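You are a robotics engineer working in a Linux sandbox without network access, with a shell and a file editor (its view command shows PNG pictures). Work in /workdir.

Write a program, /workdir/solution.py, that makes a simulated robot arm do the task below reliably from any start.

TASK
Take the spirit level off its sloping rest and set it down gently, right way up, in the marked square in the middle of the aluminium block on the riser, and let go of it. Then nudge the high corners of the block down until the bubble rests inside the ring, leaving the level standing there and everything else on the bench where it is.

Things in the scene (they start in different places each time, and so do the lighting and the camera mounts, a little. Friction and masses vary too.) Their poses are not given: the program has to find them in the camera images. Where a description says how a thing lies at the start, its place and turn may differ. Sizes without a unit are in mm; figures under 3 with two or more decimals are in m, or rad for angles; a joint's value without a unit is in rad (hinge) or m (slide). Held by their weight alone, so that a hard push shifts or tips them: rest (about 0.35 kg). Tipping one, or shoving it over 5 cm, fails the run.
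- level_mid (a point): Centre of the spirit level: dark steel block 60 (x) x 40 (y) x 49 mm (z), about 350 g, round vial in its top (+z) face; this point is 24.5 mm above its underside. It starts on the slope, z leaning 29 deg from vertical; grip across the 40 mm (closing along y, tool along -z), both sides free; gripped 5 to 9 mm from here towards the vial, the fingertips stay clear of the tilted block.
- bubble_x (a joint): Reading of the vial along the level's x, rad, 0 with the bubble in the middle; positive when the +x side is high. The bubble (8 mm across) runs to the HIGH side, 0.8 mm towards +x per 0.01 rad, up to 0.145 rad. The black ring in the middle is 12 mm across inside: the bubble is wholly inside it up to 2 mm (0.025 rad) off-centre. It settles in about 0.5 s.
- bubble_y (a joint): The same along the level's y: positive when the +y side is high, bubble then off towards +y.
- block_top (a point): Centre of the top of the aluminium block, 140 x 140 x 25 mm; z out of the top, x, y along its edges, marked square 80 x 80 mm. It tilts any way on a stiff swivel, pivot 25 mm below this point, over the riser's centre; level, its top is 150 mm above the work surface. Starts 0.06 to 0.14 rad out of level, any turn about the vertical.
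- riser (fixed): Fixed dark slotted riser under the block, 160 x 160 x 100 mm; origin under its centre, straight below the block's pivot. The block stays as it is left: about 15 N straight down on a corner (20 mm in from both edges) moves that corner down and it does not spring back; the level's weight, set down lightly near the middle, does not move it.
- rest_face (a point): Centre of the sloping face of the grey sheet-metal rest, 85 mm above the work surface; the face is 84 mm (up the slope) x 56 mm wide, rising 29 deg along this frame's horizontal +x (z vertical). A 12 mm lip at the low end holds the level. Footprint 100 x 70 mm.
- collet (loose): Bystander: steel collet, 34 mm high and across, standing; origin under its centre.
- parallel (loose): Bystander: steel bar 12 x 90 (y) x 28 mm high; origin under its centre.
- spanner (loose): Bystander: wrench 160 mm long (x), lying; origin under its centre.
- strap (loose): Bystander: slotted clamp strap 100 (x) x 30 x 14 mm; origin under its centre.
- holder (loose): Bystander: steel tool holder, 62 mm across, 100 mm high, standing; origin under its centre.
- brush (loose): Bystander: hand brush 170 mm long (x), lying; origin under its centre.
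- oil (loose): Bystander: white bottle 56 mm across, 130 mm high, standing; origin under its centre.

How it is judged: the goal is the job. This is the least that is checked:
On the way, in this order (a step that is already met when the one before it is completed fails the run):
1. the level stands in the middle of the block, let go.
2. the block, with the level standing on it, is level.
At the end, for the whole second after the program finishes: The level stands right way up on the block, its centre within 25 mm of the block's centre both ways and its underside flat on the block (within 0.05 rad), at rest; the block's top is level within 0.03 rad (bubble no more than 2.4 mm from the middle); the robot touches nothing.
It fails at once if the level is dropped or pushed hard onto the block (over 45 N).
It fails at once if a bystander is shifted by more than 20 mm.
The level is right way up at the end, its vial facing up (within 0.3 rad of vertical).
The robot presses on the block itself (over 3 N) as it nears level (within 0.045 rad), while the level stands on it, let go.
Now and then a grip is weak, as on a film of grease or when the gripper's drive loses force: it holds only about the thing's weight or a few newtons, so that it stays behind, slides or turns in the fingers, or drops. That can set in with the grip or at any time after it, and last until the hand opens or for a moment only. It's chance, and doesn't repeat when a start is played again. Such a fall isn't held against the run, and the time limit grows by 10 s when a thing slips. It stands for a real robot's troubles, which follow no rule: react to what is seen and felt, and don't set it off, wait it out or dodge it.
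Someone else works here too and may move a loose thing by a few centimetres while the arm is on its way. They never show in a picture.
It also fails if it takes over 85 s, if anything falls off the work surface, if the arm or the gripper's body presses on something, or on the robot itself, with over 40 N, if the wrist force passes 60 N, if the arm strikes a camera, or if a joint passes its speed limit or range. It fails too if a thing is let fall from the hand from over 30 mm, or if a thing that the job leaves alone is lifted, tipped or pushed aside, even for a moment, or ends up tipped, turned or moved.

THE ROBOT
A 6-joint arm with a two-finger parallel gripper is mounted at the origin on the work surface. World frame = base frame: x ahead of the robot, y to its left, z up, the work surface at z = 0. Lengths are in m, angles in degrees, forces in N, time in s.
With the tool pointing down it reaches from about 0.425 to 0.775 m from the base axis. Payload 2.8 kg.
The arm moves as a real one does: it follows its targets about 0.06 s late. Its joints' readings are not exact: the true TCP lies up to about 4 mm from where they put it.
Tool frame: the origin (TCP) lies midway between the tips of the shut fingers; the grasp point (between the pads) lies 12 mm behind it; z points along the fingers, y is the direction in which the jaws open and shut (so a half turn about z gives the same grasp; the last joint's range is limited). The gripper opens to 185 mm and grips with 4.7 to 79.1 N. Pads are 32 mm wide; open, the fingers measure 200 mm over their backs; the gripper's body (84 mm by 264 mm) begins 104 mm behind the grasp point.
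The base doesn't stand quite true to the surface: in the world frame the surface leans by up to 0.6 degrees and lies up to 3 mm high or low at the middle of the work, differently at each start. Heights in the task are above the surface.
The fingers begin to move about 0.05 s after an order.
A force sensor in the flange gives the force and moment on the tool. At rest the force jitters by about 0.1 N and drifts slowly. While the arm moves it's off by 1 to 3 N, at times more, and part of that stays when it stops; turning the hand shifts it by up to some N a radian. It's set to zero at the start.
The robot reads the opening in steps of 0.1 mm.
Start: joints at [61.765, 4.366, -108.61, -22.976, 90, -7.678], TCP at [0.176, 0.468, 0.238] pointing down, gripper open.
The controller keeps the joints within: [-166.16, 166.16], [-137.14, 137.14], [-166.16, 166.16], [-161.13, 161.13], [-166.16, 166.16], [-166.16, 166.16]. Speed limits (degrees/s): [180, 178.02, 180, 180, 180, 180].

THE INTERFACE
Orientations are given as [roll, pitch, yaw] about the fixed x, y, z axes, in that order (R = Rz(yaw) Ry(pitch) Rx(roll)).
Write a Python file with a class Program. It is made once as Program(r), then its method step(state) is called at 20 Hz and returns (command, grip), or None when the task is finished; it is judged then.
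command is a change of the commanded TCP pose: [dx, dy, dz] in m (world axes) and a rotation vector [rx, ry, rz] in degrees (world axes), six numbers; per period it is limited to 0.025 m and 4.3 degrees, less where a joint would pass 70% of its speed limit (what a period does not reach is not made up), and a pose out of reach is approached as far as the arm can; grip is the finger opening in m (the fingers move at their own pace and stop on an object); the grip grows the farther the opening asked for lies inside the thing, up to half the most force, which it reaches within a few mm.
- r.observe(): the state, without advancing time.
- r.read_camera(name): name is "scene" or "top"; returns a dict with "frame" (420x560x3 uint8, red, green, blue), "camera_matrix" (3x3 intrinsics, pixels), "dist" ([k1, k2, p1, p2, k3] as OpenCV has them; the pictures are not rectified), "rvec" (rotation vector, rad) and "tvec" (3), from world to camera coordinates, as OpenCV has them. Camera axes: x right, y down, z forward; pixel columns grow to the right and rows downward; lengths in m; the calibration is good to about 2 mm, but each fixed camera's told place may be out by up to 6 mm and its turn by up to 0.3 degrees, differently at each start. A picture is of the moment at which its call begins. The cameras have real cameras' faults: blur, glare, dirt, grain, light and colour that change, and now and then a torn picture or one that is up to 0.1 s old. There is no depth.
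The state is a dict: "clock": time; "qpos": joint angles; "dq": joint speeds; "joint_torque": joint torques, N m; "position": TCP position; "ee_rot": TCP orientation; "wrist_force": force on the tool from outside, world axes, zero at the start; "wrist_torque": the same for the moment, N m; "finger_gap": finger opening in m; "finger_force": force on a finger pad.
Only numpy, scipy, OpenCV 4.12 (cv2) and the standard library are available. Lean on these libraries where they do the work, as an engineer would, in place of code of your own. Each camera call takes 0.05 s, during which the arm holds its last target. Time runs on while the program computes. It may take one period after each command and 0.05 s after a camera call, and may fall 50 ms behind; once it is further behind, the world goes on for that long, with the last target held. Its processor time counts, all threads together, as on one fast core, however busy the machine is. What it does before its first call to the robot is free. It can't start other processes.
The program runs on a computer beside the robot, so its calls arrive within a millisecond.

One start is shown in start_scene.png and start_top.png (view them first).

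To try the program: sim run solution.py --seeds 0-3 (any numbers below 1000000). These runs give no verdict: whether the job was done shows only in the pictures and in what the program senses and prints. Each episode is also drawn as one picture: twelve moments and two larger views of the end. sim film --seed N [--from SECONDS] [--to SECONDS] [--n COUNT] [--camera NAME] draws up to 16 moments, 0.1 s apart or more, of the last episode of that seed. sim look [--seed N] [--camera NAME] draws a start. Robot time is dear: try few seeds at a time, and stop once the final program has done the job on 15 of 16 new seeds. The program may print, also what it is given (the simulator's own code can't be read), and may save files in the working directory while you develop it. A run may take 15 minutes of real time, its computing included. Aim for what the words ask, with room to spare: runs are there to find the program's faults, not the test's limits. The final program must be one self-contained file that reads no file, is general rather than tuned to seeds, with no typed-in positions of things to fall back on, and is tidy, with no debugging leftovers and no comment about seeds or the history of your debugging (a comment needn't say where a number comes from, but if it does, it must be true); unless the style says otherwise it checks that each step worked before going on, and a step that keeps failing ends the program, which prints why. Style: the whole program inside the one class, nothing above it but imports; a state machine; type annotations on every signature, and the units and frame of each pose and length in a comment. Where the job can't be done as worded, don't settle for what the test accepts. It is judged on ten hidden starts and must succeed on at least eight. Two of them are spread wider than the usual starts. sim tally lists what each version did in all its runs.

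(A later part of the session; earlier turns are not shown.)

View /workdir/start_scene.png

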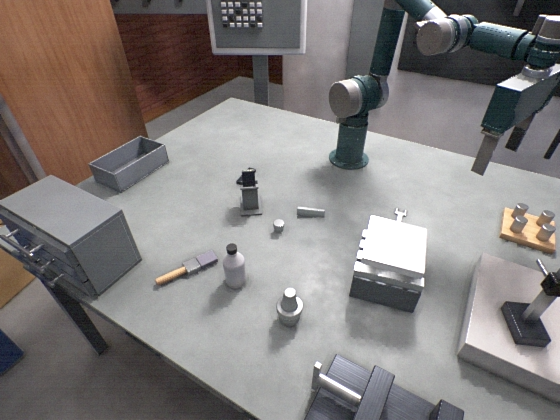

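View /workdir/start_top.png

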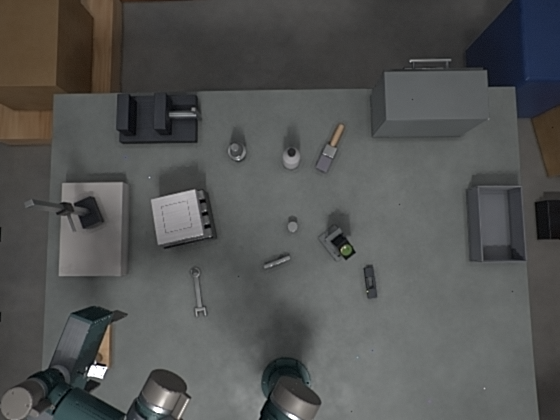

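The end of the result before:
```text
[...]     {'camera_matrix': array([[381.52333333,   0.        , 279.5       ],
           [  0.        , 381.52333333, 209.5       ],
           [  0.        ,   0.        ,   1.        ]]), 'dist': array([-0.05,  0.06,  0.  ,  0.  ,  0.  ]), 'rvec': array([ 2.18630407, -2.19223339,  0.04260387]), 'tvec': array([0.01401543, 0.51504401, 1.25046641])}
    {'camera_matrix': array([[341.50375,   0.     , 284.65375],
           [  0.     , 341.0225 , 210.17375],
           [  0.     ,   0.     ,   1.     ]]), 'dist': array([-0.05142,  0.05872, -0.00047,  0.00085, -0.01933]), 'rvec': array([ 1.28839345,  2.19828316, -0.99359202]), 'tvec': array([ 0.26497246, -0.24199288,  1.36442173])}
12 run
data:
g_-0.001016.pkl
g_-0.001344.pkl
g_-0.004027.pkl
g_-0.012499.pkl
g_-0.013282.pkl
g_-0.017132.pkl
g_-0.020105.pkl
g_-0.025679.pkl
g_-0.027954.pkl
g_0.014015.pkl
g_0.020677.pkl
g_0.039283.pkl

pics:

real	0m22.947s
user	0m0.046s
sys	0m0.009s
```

```bash
cd /workdir; i=0; for k in -0.012499 -0.025679 0.020677 -0.020105 -0.001344 -0.013282 -0.027954 -0.004027 -0.017132 -0.001016 0.039283 0.014015; do mv data/g_$k.pkl data/s$i.pkl; i=$((i+1)); done
cat > u.py <<'E'
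import numpy as np, cv2, pickle
def load(i): return pickle.load(open(f'/workdir/data/s{i}.pkl','rb'))
def mean(l): return np.median([c['frame'] for c in l],0).astype(np.float32)
def save(n,im): cv2.imwrite('/workdir/pics/'+n+'.png',np.clip(im,0,255).astype(np.uint8)[...,::-1])
def grid(l,n):
    l=list(l)
    while len(l)%n: l.append(l[0]*0)
    return np.vstack([np.hstack(l[i:i+n]) for i in range(0,len(l),n)])
def proj(c,P): return cv2.projectPoints(np.array(P,float).reshape(-1,3),c['rvec'],c['tvec'],c['camera_matrix'],c['dist'])[0].reshape(-1,2)
def campos(c): return -cv2.Rodrigues(c['rvec'])[0].T@c['tvec']
def back(c,uv,z):
    n=cv2.undistortPoints(np.array(uv,float).reshape(1,1,2),c['camera_matrix'],c['dist']).ravel()
    d=cv2.Rodrigues(c['rvec'])[0].T@np.r_[n,1];o=campos(c)
    return o+d*(z-o[2])/d[2]
def crop(im,uv,h,s): return cv2.resize(cv2.getRectSubPix(im,(2*h+1,2*h+1),(float(round(uv[0])),float(round(uv[1])))),None,fx=s,fy=s,interpolation=cv2.INTER_CUBIC)
E
python3 -c "
from u import *
D=[load(i) for i in range(12)]
save('tops',grid([mean(d['top']) for d in D],3));save('scenes',grid([mean(d['scene']) for d in D],3))
for d in D: print(campos(d['top'][0]),campos(d['scene'][0]))
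"
```

View /workdir/pics/tops.png

View /workdir/pics/scenes.png

```text
[ 0.44457496 -0.01558978  1.26488285] [1.17446457 0.33584286 0.72772754]
[0.45401645 0.01280771 1.2447147 ] [1.16445901 0.36103171 0.71819911]
[ 0.439336   -0.02517067  1.24448603] [1.14559046 0.36113606 0.72081827]
[ 0.45776594 -0.02372271  1.27516726] [1.15671218 0.36384218 0.72339346]
[ 0.4678646  -0.01480885  1.27135026] [1.1915509  0.35782324 0.71128241]
[ 0.44779142 -0.01977757  1.27464197] [1.18664321 0.35488294 0.72194789]
[ 0.44822485 -0.00608617  1.24538068] [1.1815826  0.36658241 0.72670076]
[ 0.42270523 -0.01884521  1.25340644] [1.1462042  0.34063471 0.70554876]
[0.44813692 0.00670002 1.27855015] [1.17622649 0.37950561 0.7144659 ]
[ 0.46692747 -0.00916777  1.26081848] [1.15041289 0.36252467 0.72040734]
[ 0.44866707 -0.02037838  1.26704427] [1.18987868 0.35050861 0.69922594]
[ 0.45010441 -0.00309264  1.27535464] [1.15339082 0.35722647 0.72972355]
```

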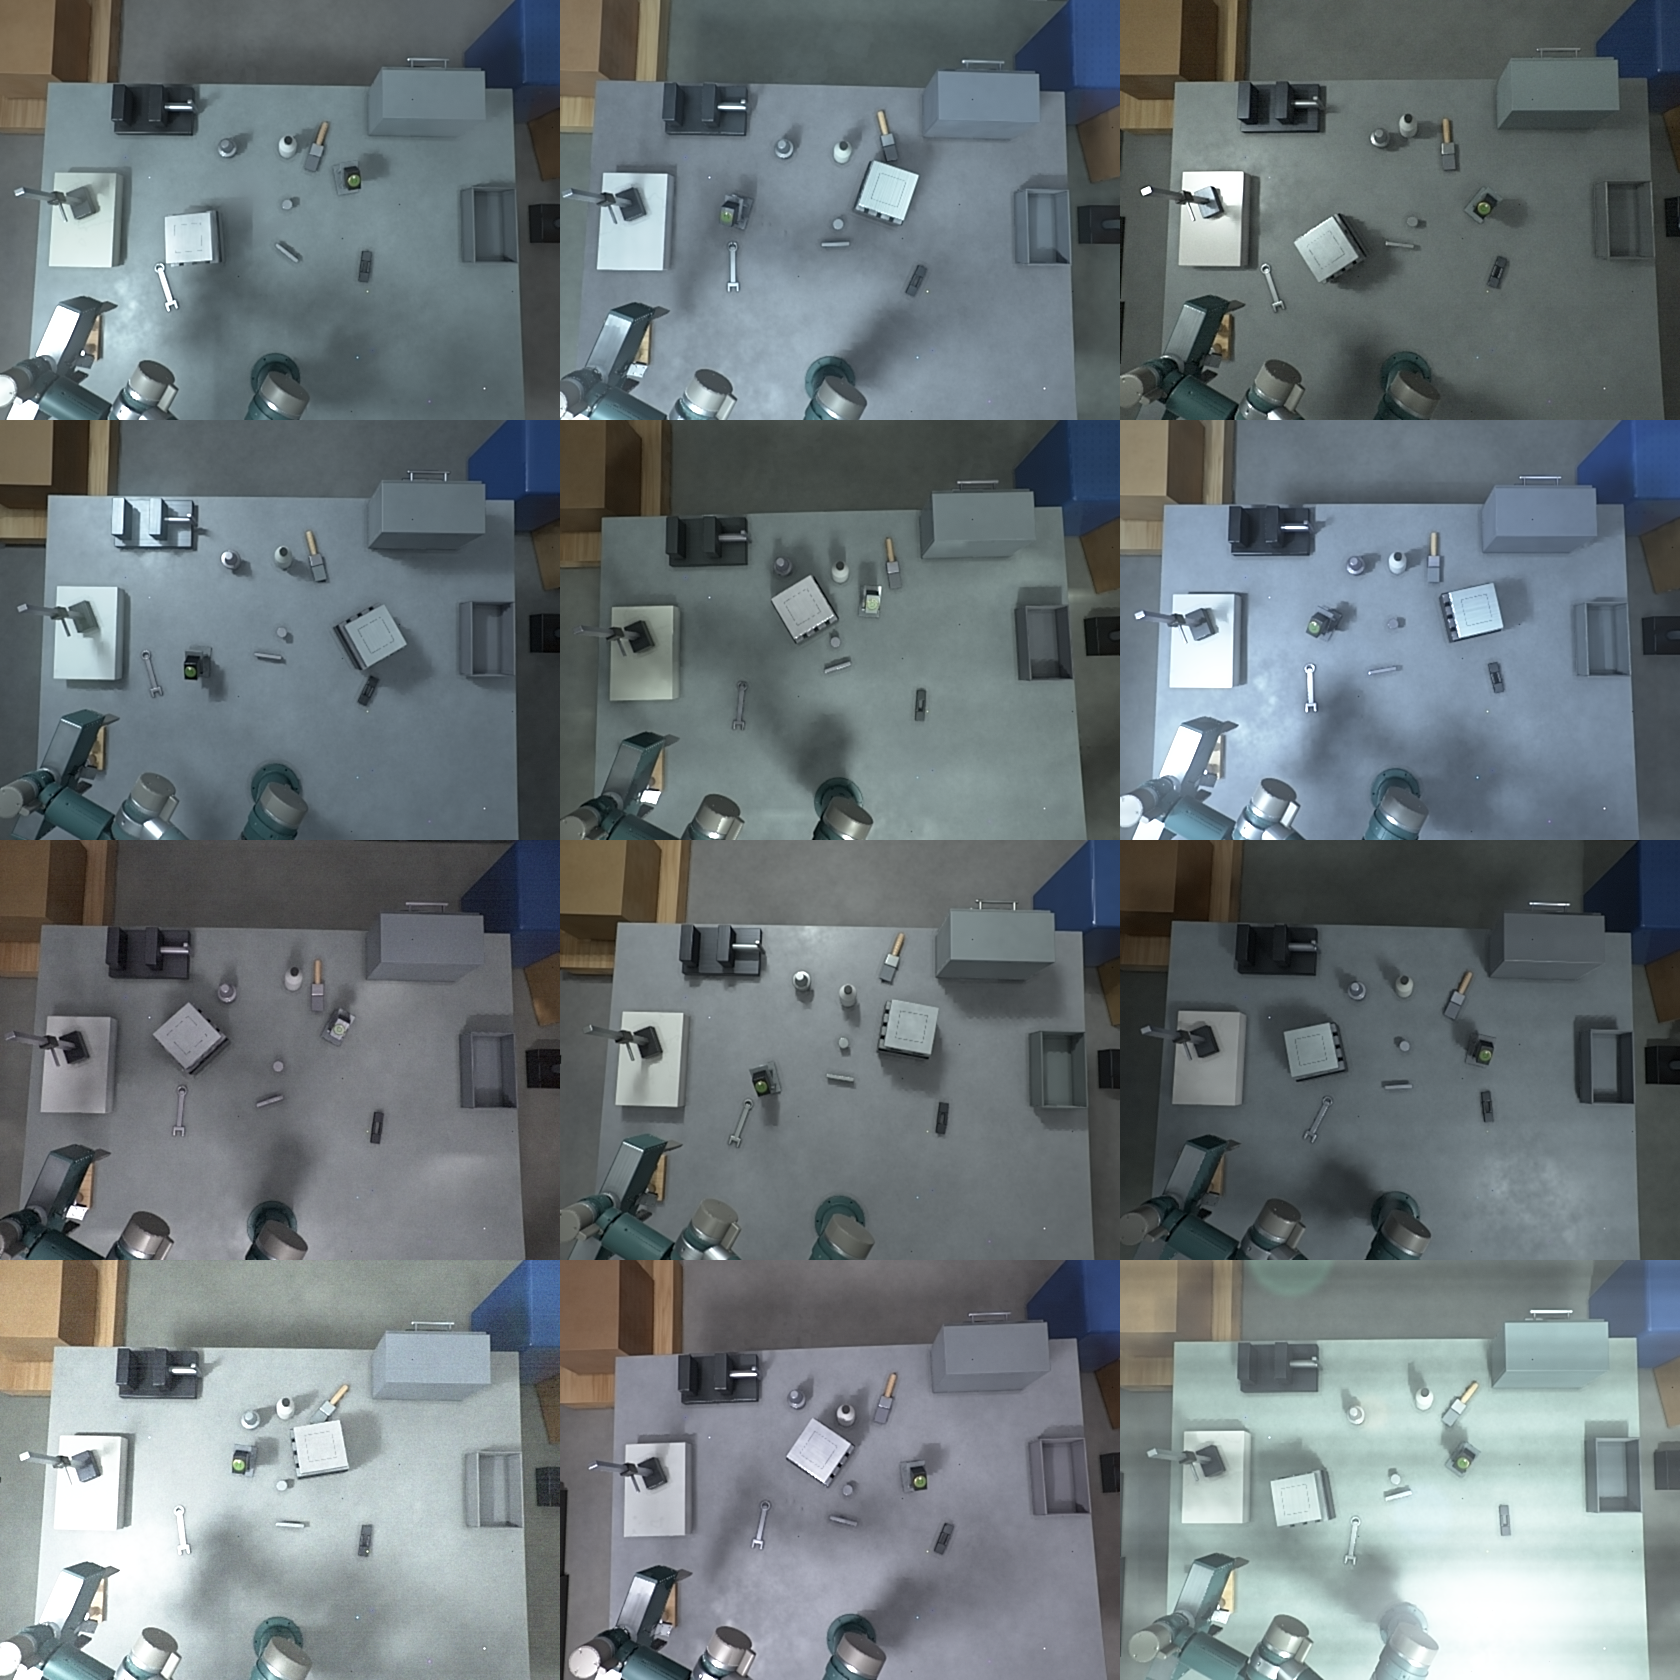

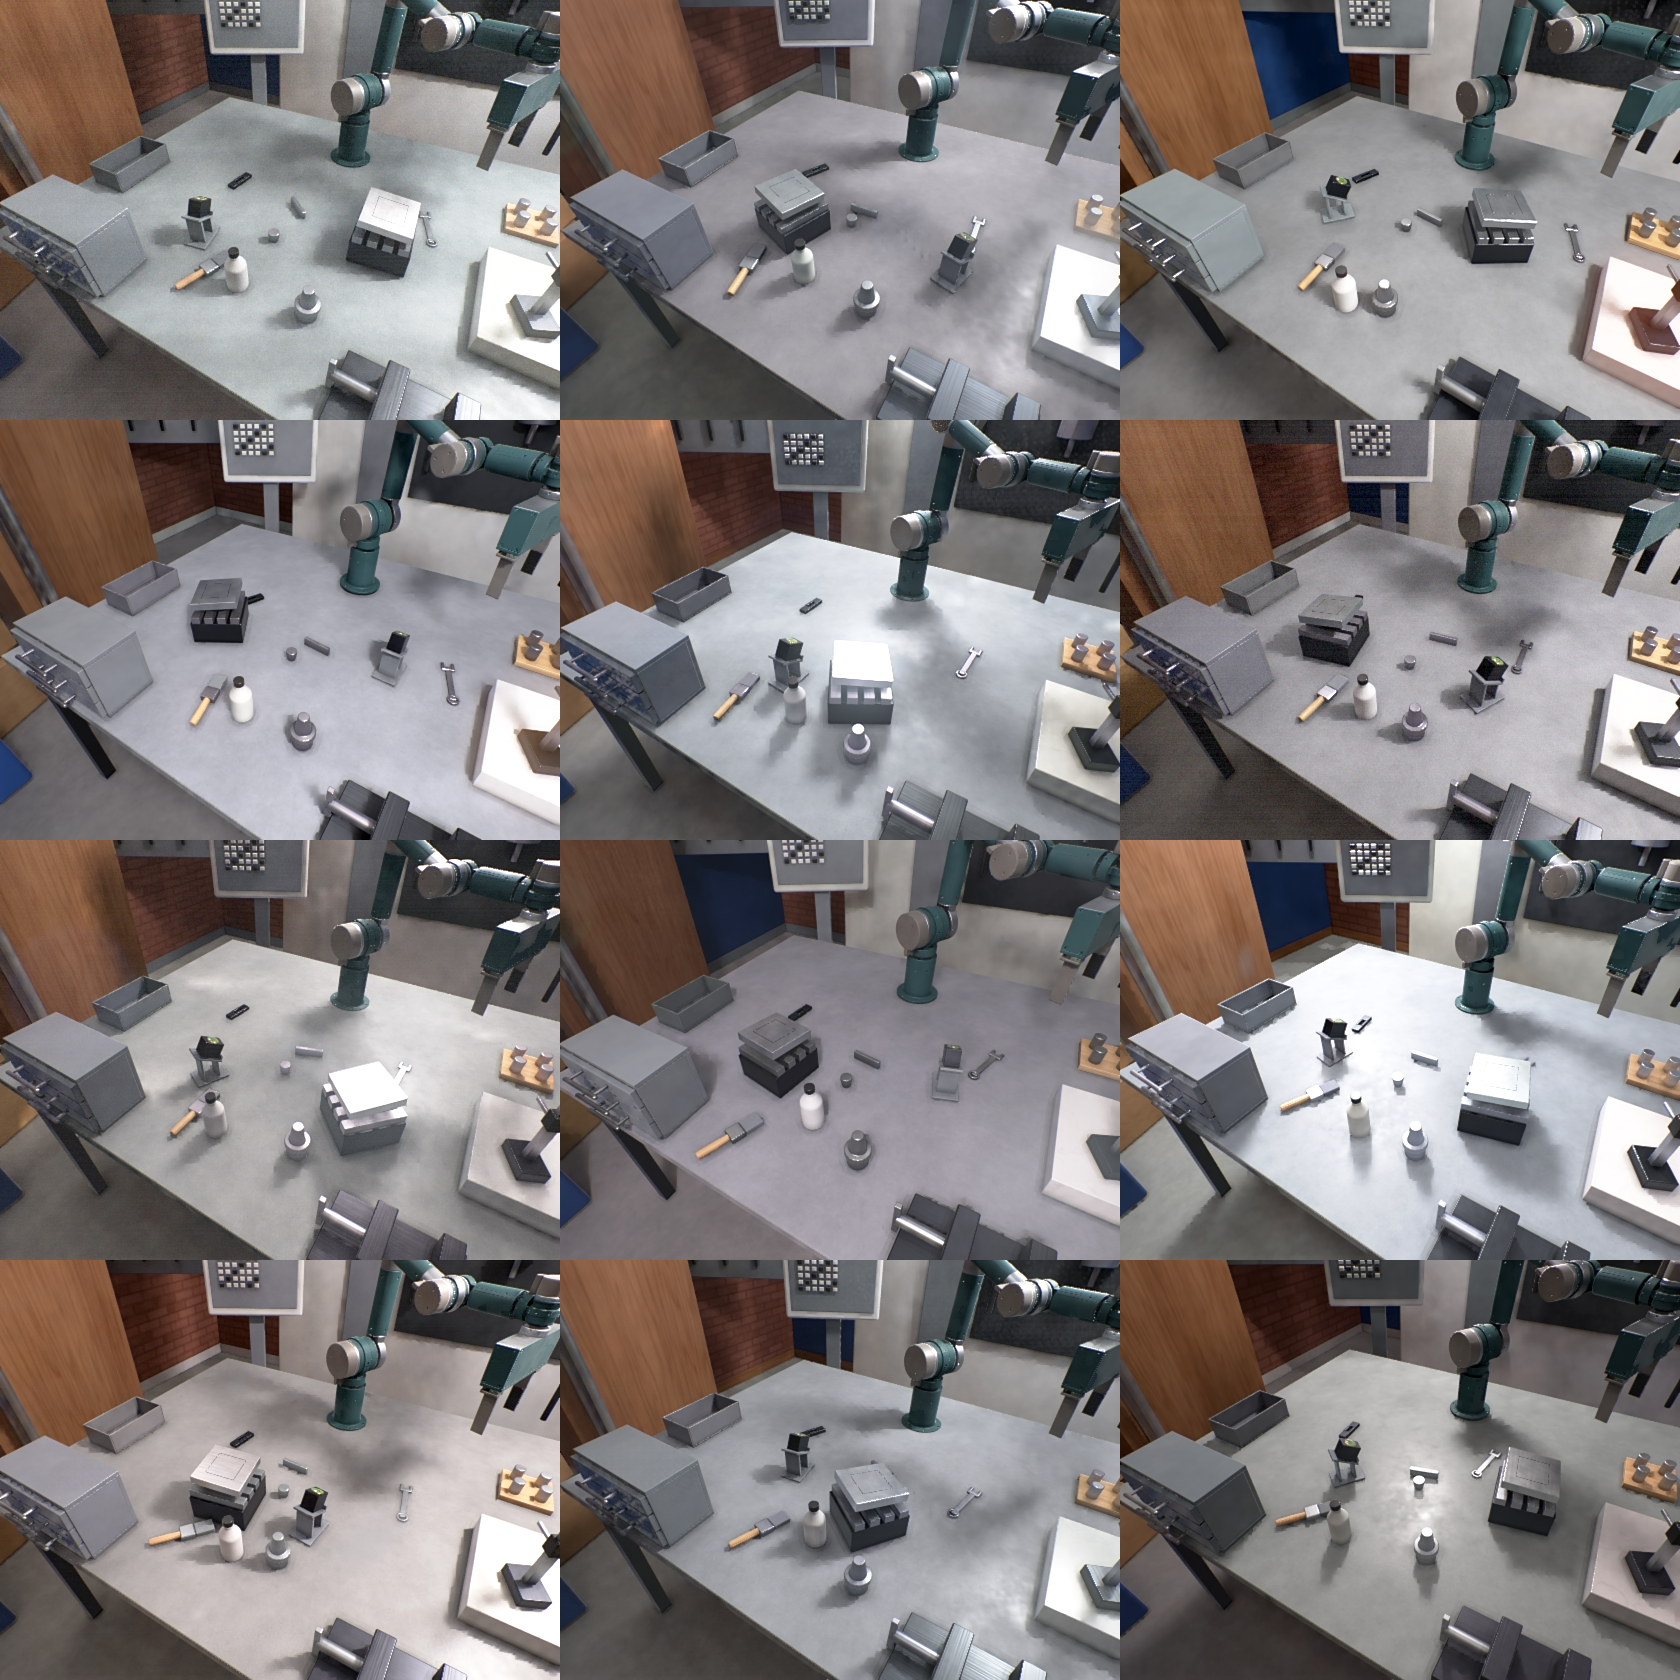

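```bash
cd /workdir; cat >> u.py <<'E'
LV=[(352,179),(167,215),(366,209),(191,252),(312,183),(194,208),(341,188),(202,244),(366,214),(240,201),(360,218),(345,203)]
BL=[(190,237),(328,187),(203,248),(373,213),(243,187),(356,187),(186,197),(352,184),(190,209),(320,185),(259,193),(177,238)]
E
python3 -c "
from u import *
D=[load(i) for i in range(12)]
o=[];b=[]
for d,l,k in zip(D,LV,BL):
  p=back(d['top'][0],l,.128);q=back(d['top'][0],k,.15);print(p.round(3),np.hypot(*p[:2]).round(3),q.round(3),np.hypot(*q[:2]).round(3))
  o+=[crop(mean(d['top']),l,28,7),cv2.resize(crop(mean(d['scene']),proj(d['scene'][0],p-[-.02,0,.055])[0],36,6),(399,399))]
  b+=[crop(mean(d['top']),k,49,4),crop(mean(d['scene']),proj(d['scene'][0],q-[0,0,.04])[0],49,4)]
save('l1',grid(o[:12],4));save('l2',grid(o[12:],4));save('b1',grid(b[:12],4));save('b2',grid(b[12:],4))
"
```

View /workdir/pics/l1.png

View /workdir/pics/l2.png

View /workdir/pics/b1.png

```text
[ 0.629 -0.225  0.128] 0.668 [0.449 0.254 0.15 ] 0.516
[0.515 0.314 0.128] 0.603 [ 0.603 -0.154  0.15 ] 0.622
[ 0.526 -0.236  0.128] 0.577 [0.412 0.237 0.15 ] 0.475
[0.382 0.251 0.128] 0.457 [ 0.506 -0.29   0.15 ] 0.583
[ 0.628 -0.117  0.128] 0.638 [0.618 0.09  0.15 ] 0.625
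[0.533 0.241 0.128] 0.585 [ 0.591 -0.245  0.15 ] 0.64
[ 0.616 -0.198  0.128] 0.647 [0.577 0.255 0.15 ] 0.631
[0.426 0.235 0.128] 0.487 [ 0.613 -0.201  0.15 ] 0.645
[ 0.526 -0.267  0.128] 0.59 [0.527 0.261 0.15 ] 0.589
[0.574 0.125 0.128] 0.588 [ 0.623 -0.111  0.15 ] 0.633
[ 0.502 -0.22   0.128] 0.548 [0.585 0.077 0.15 ] 0.59
[ 0.528 -0.186  0.128] 0.56 [0.424 0.315 0.15 ] 0.528
```

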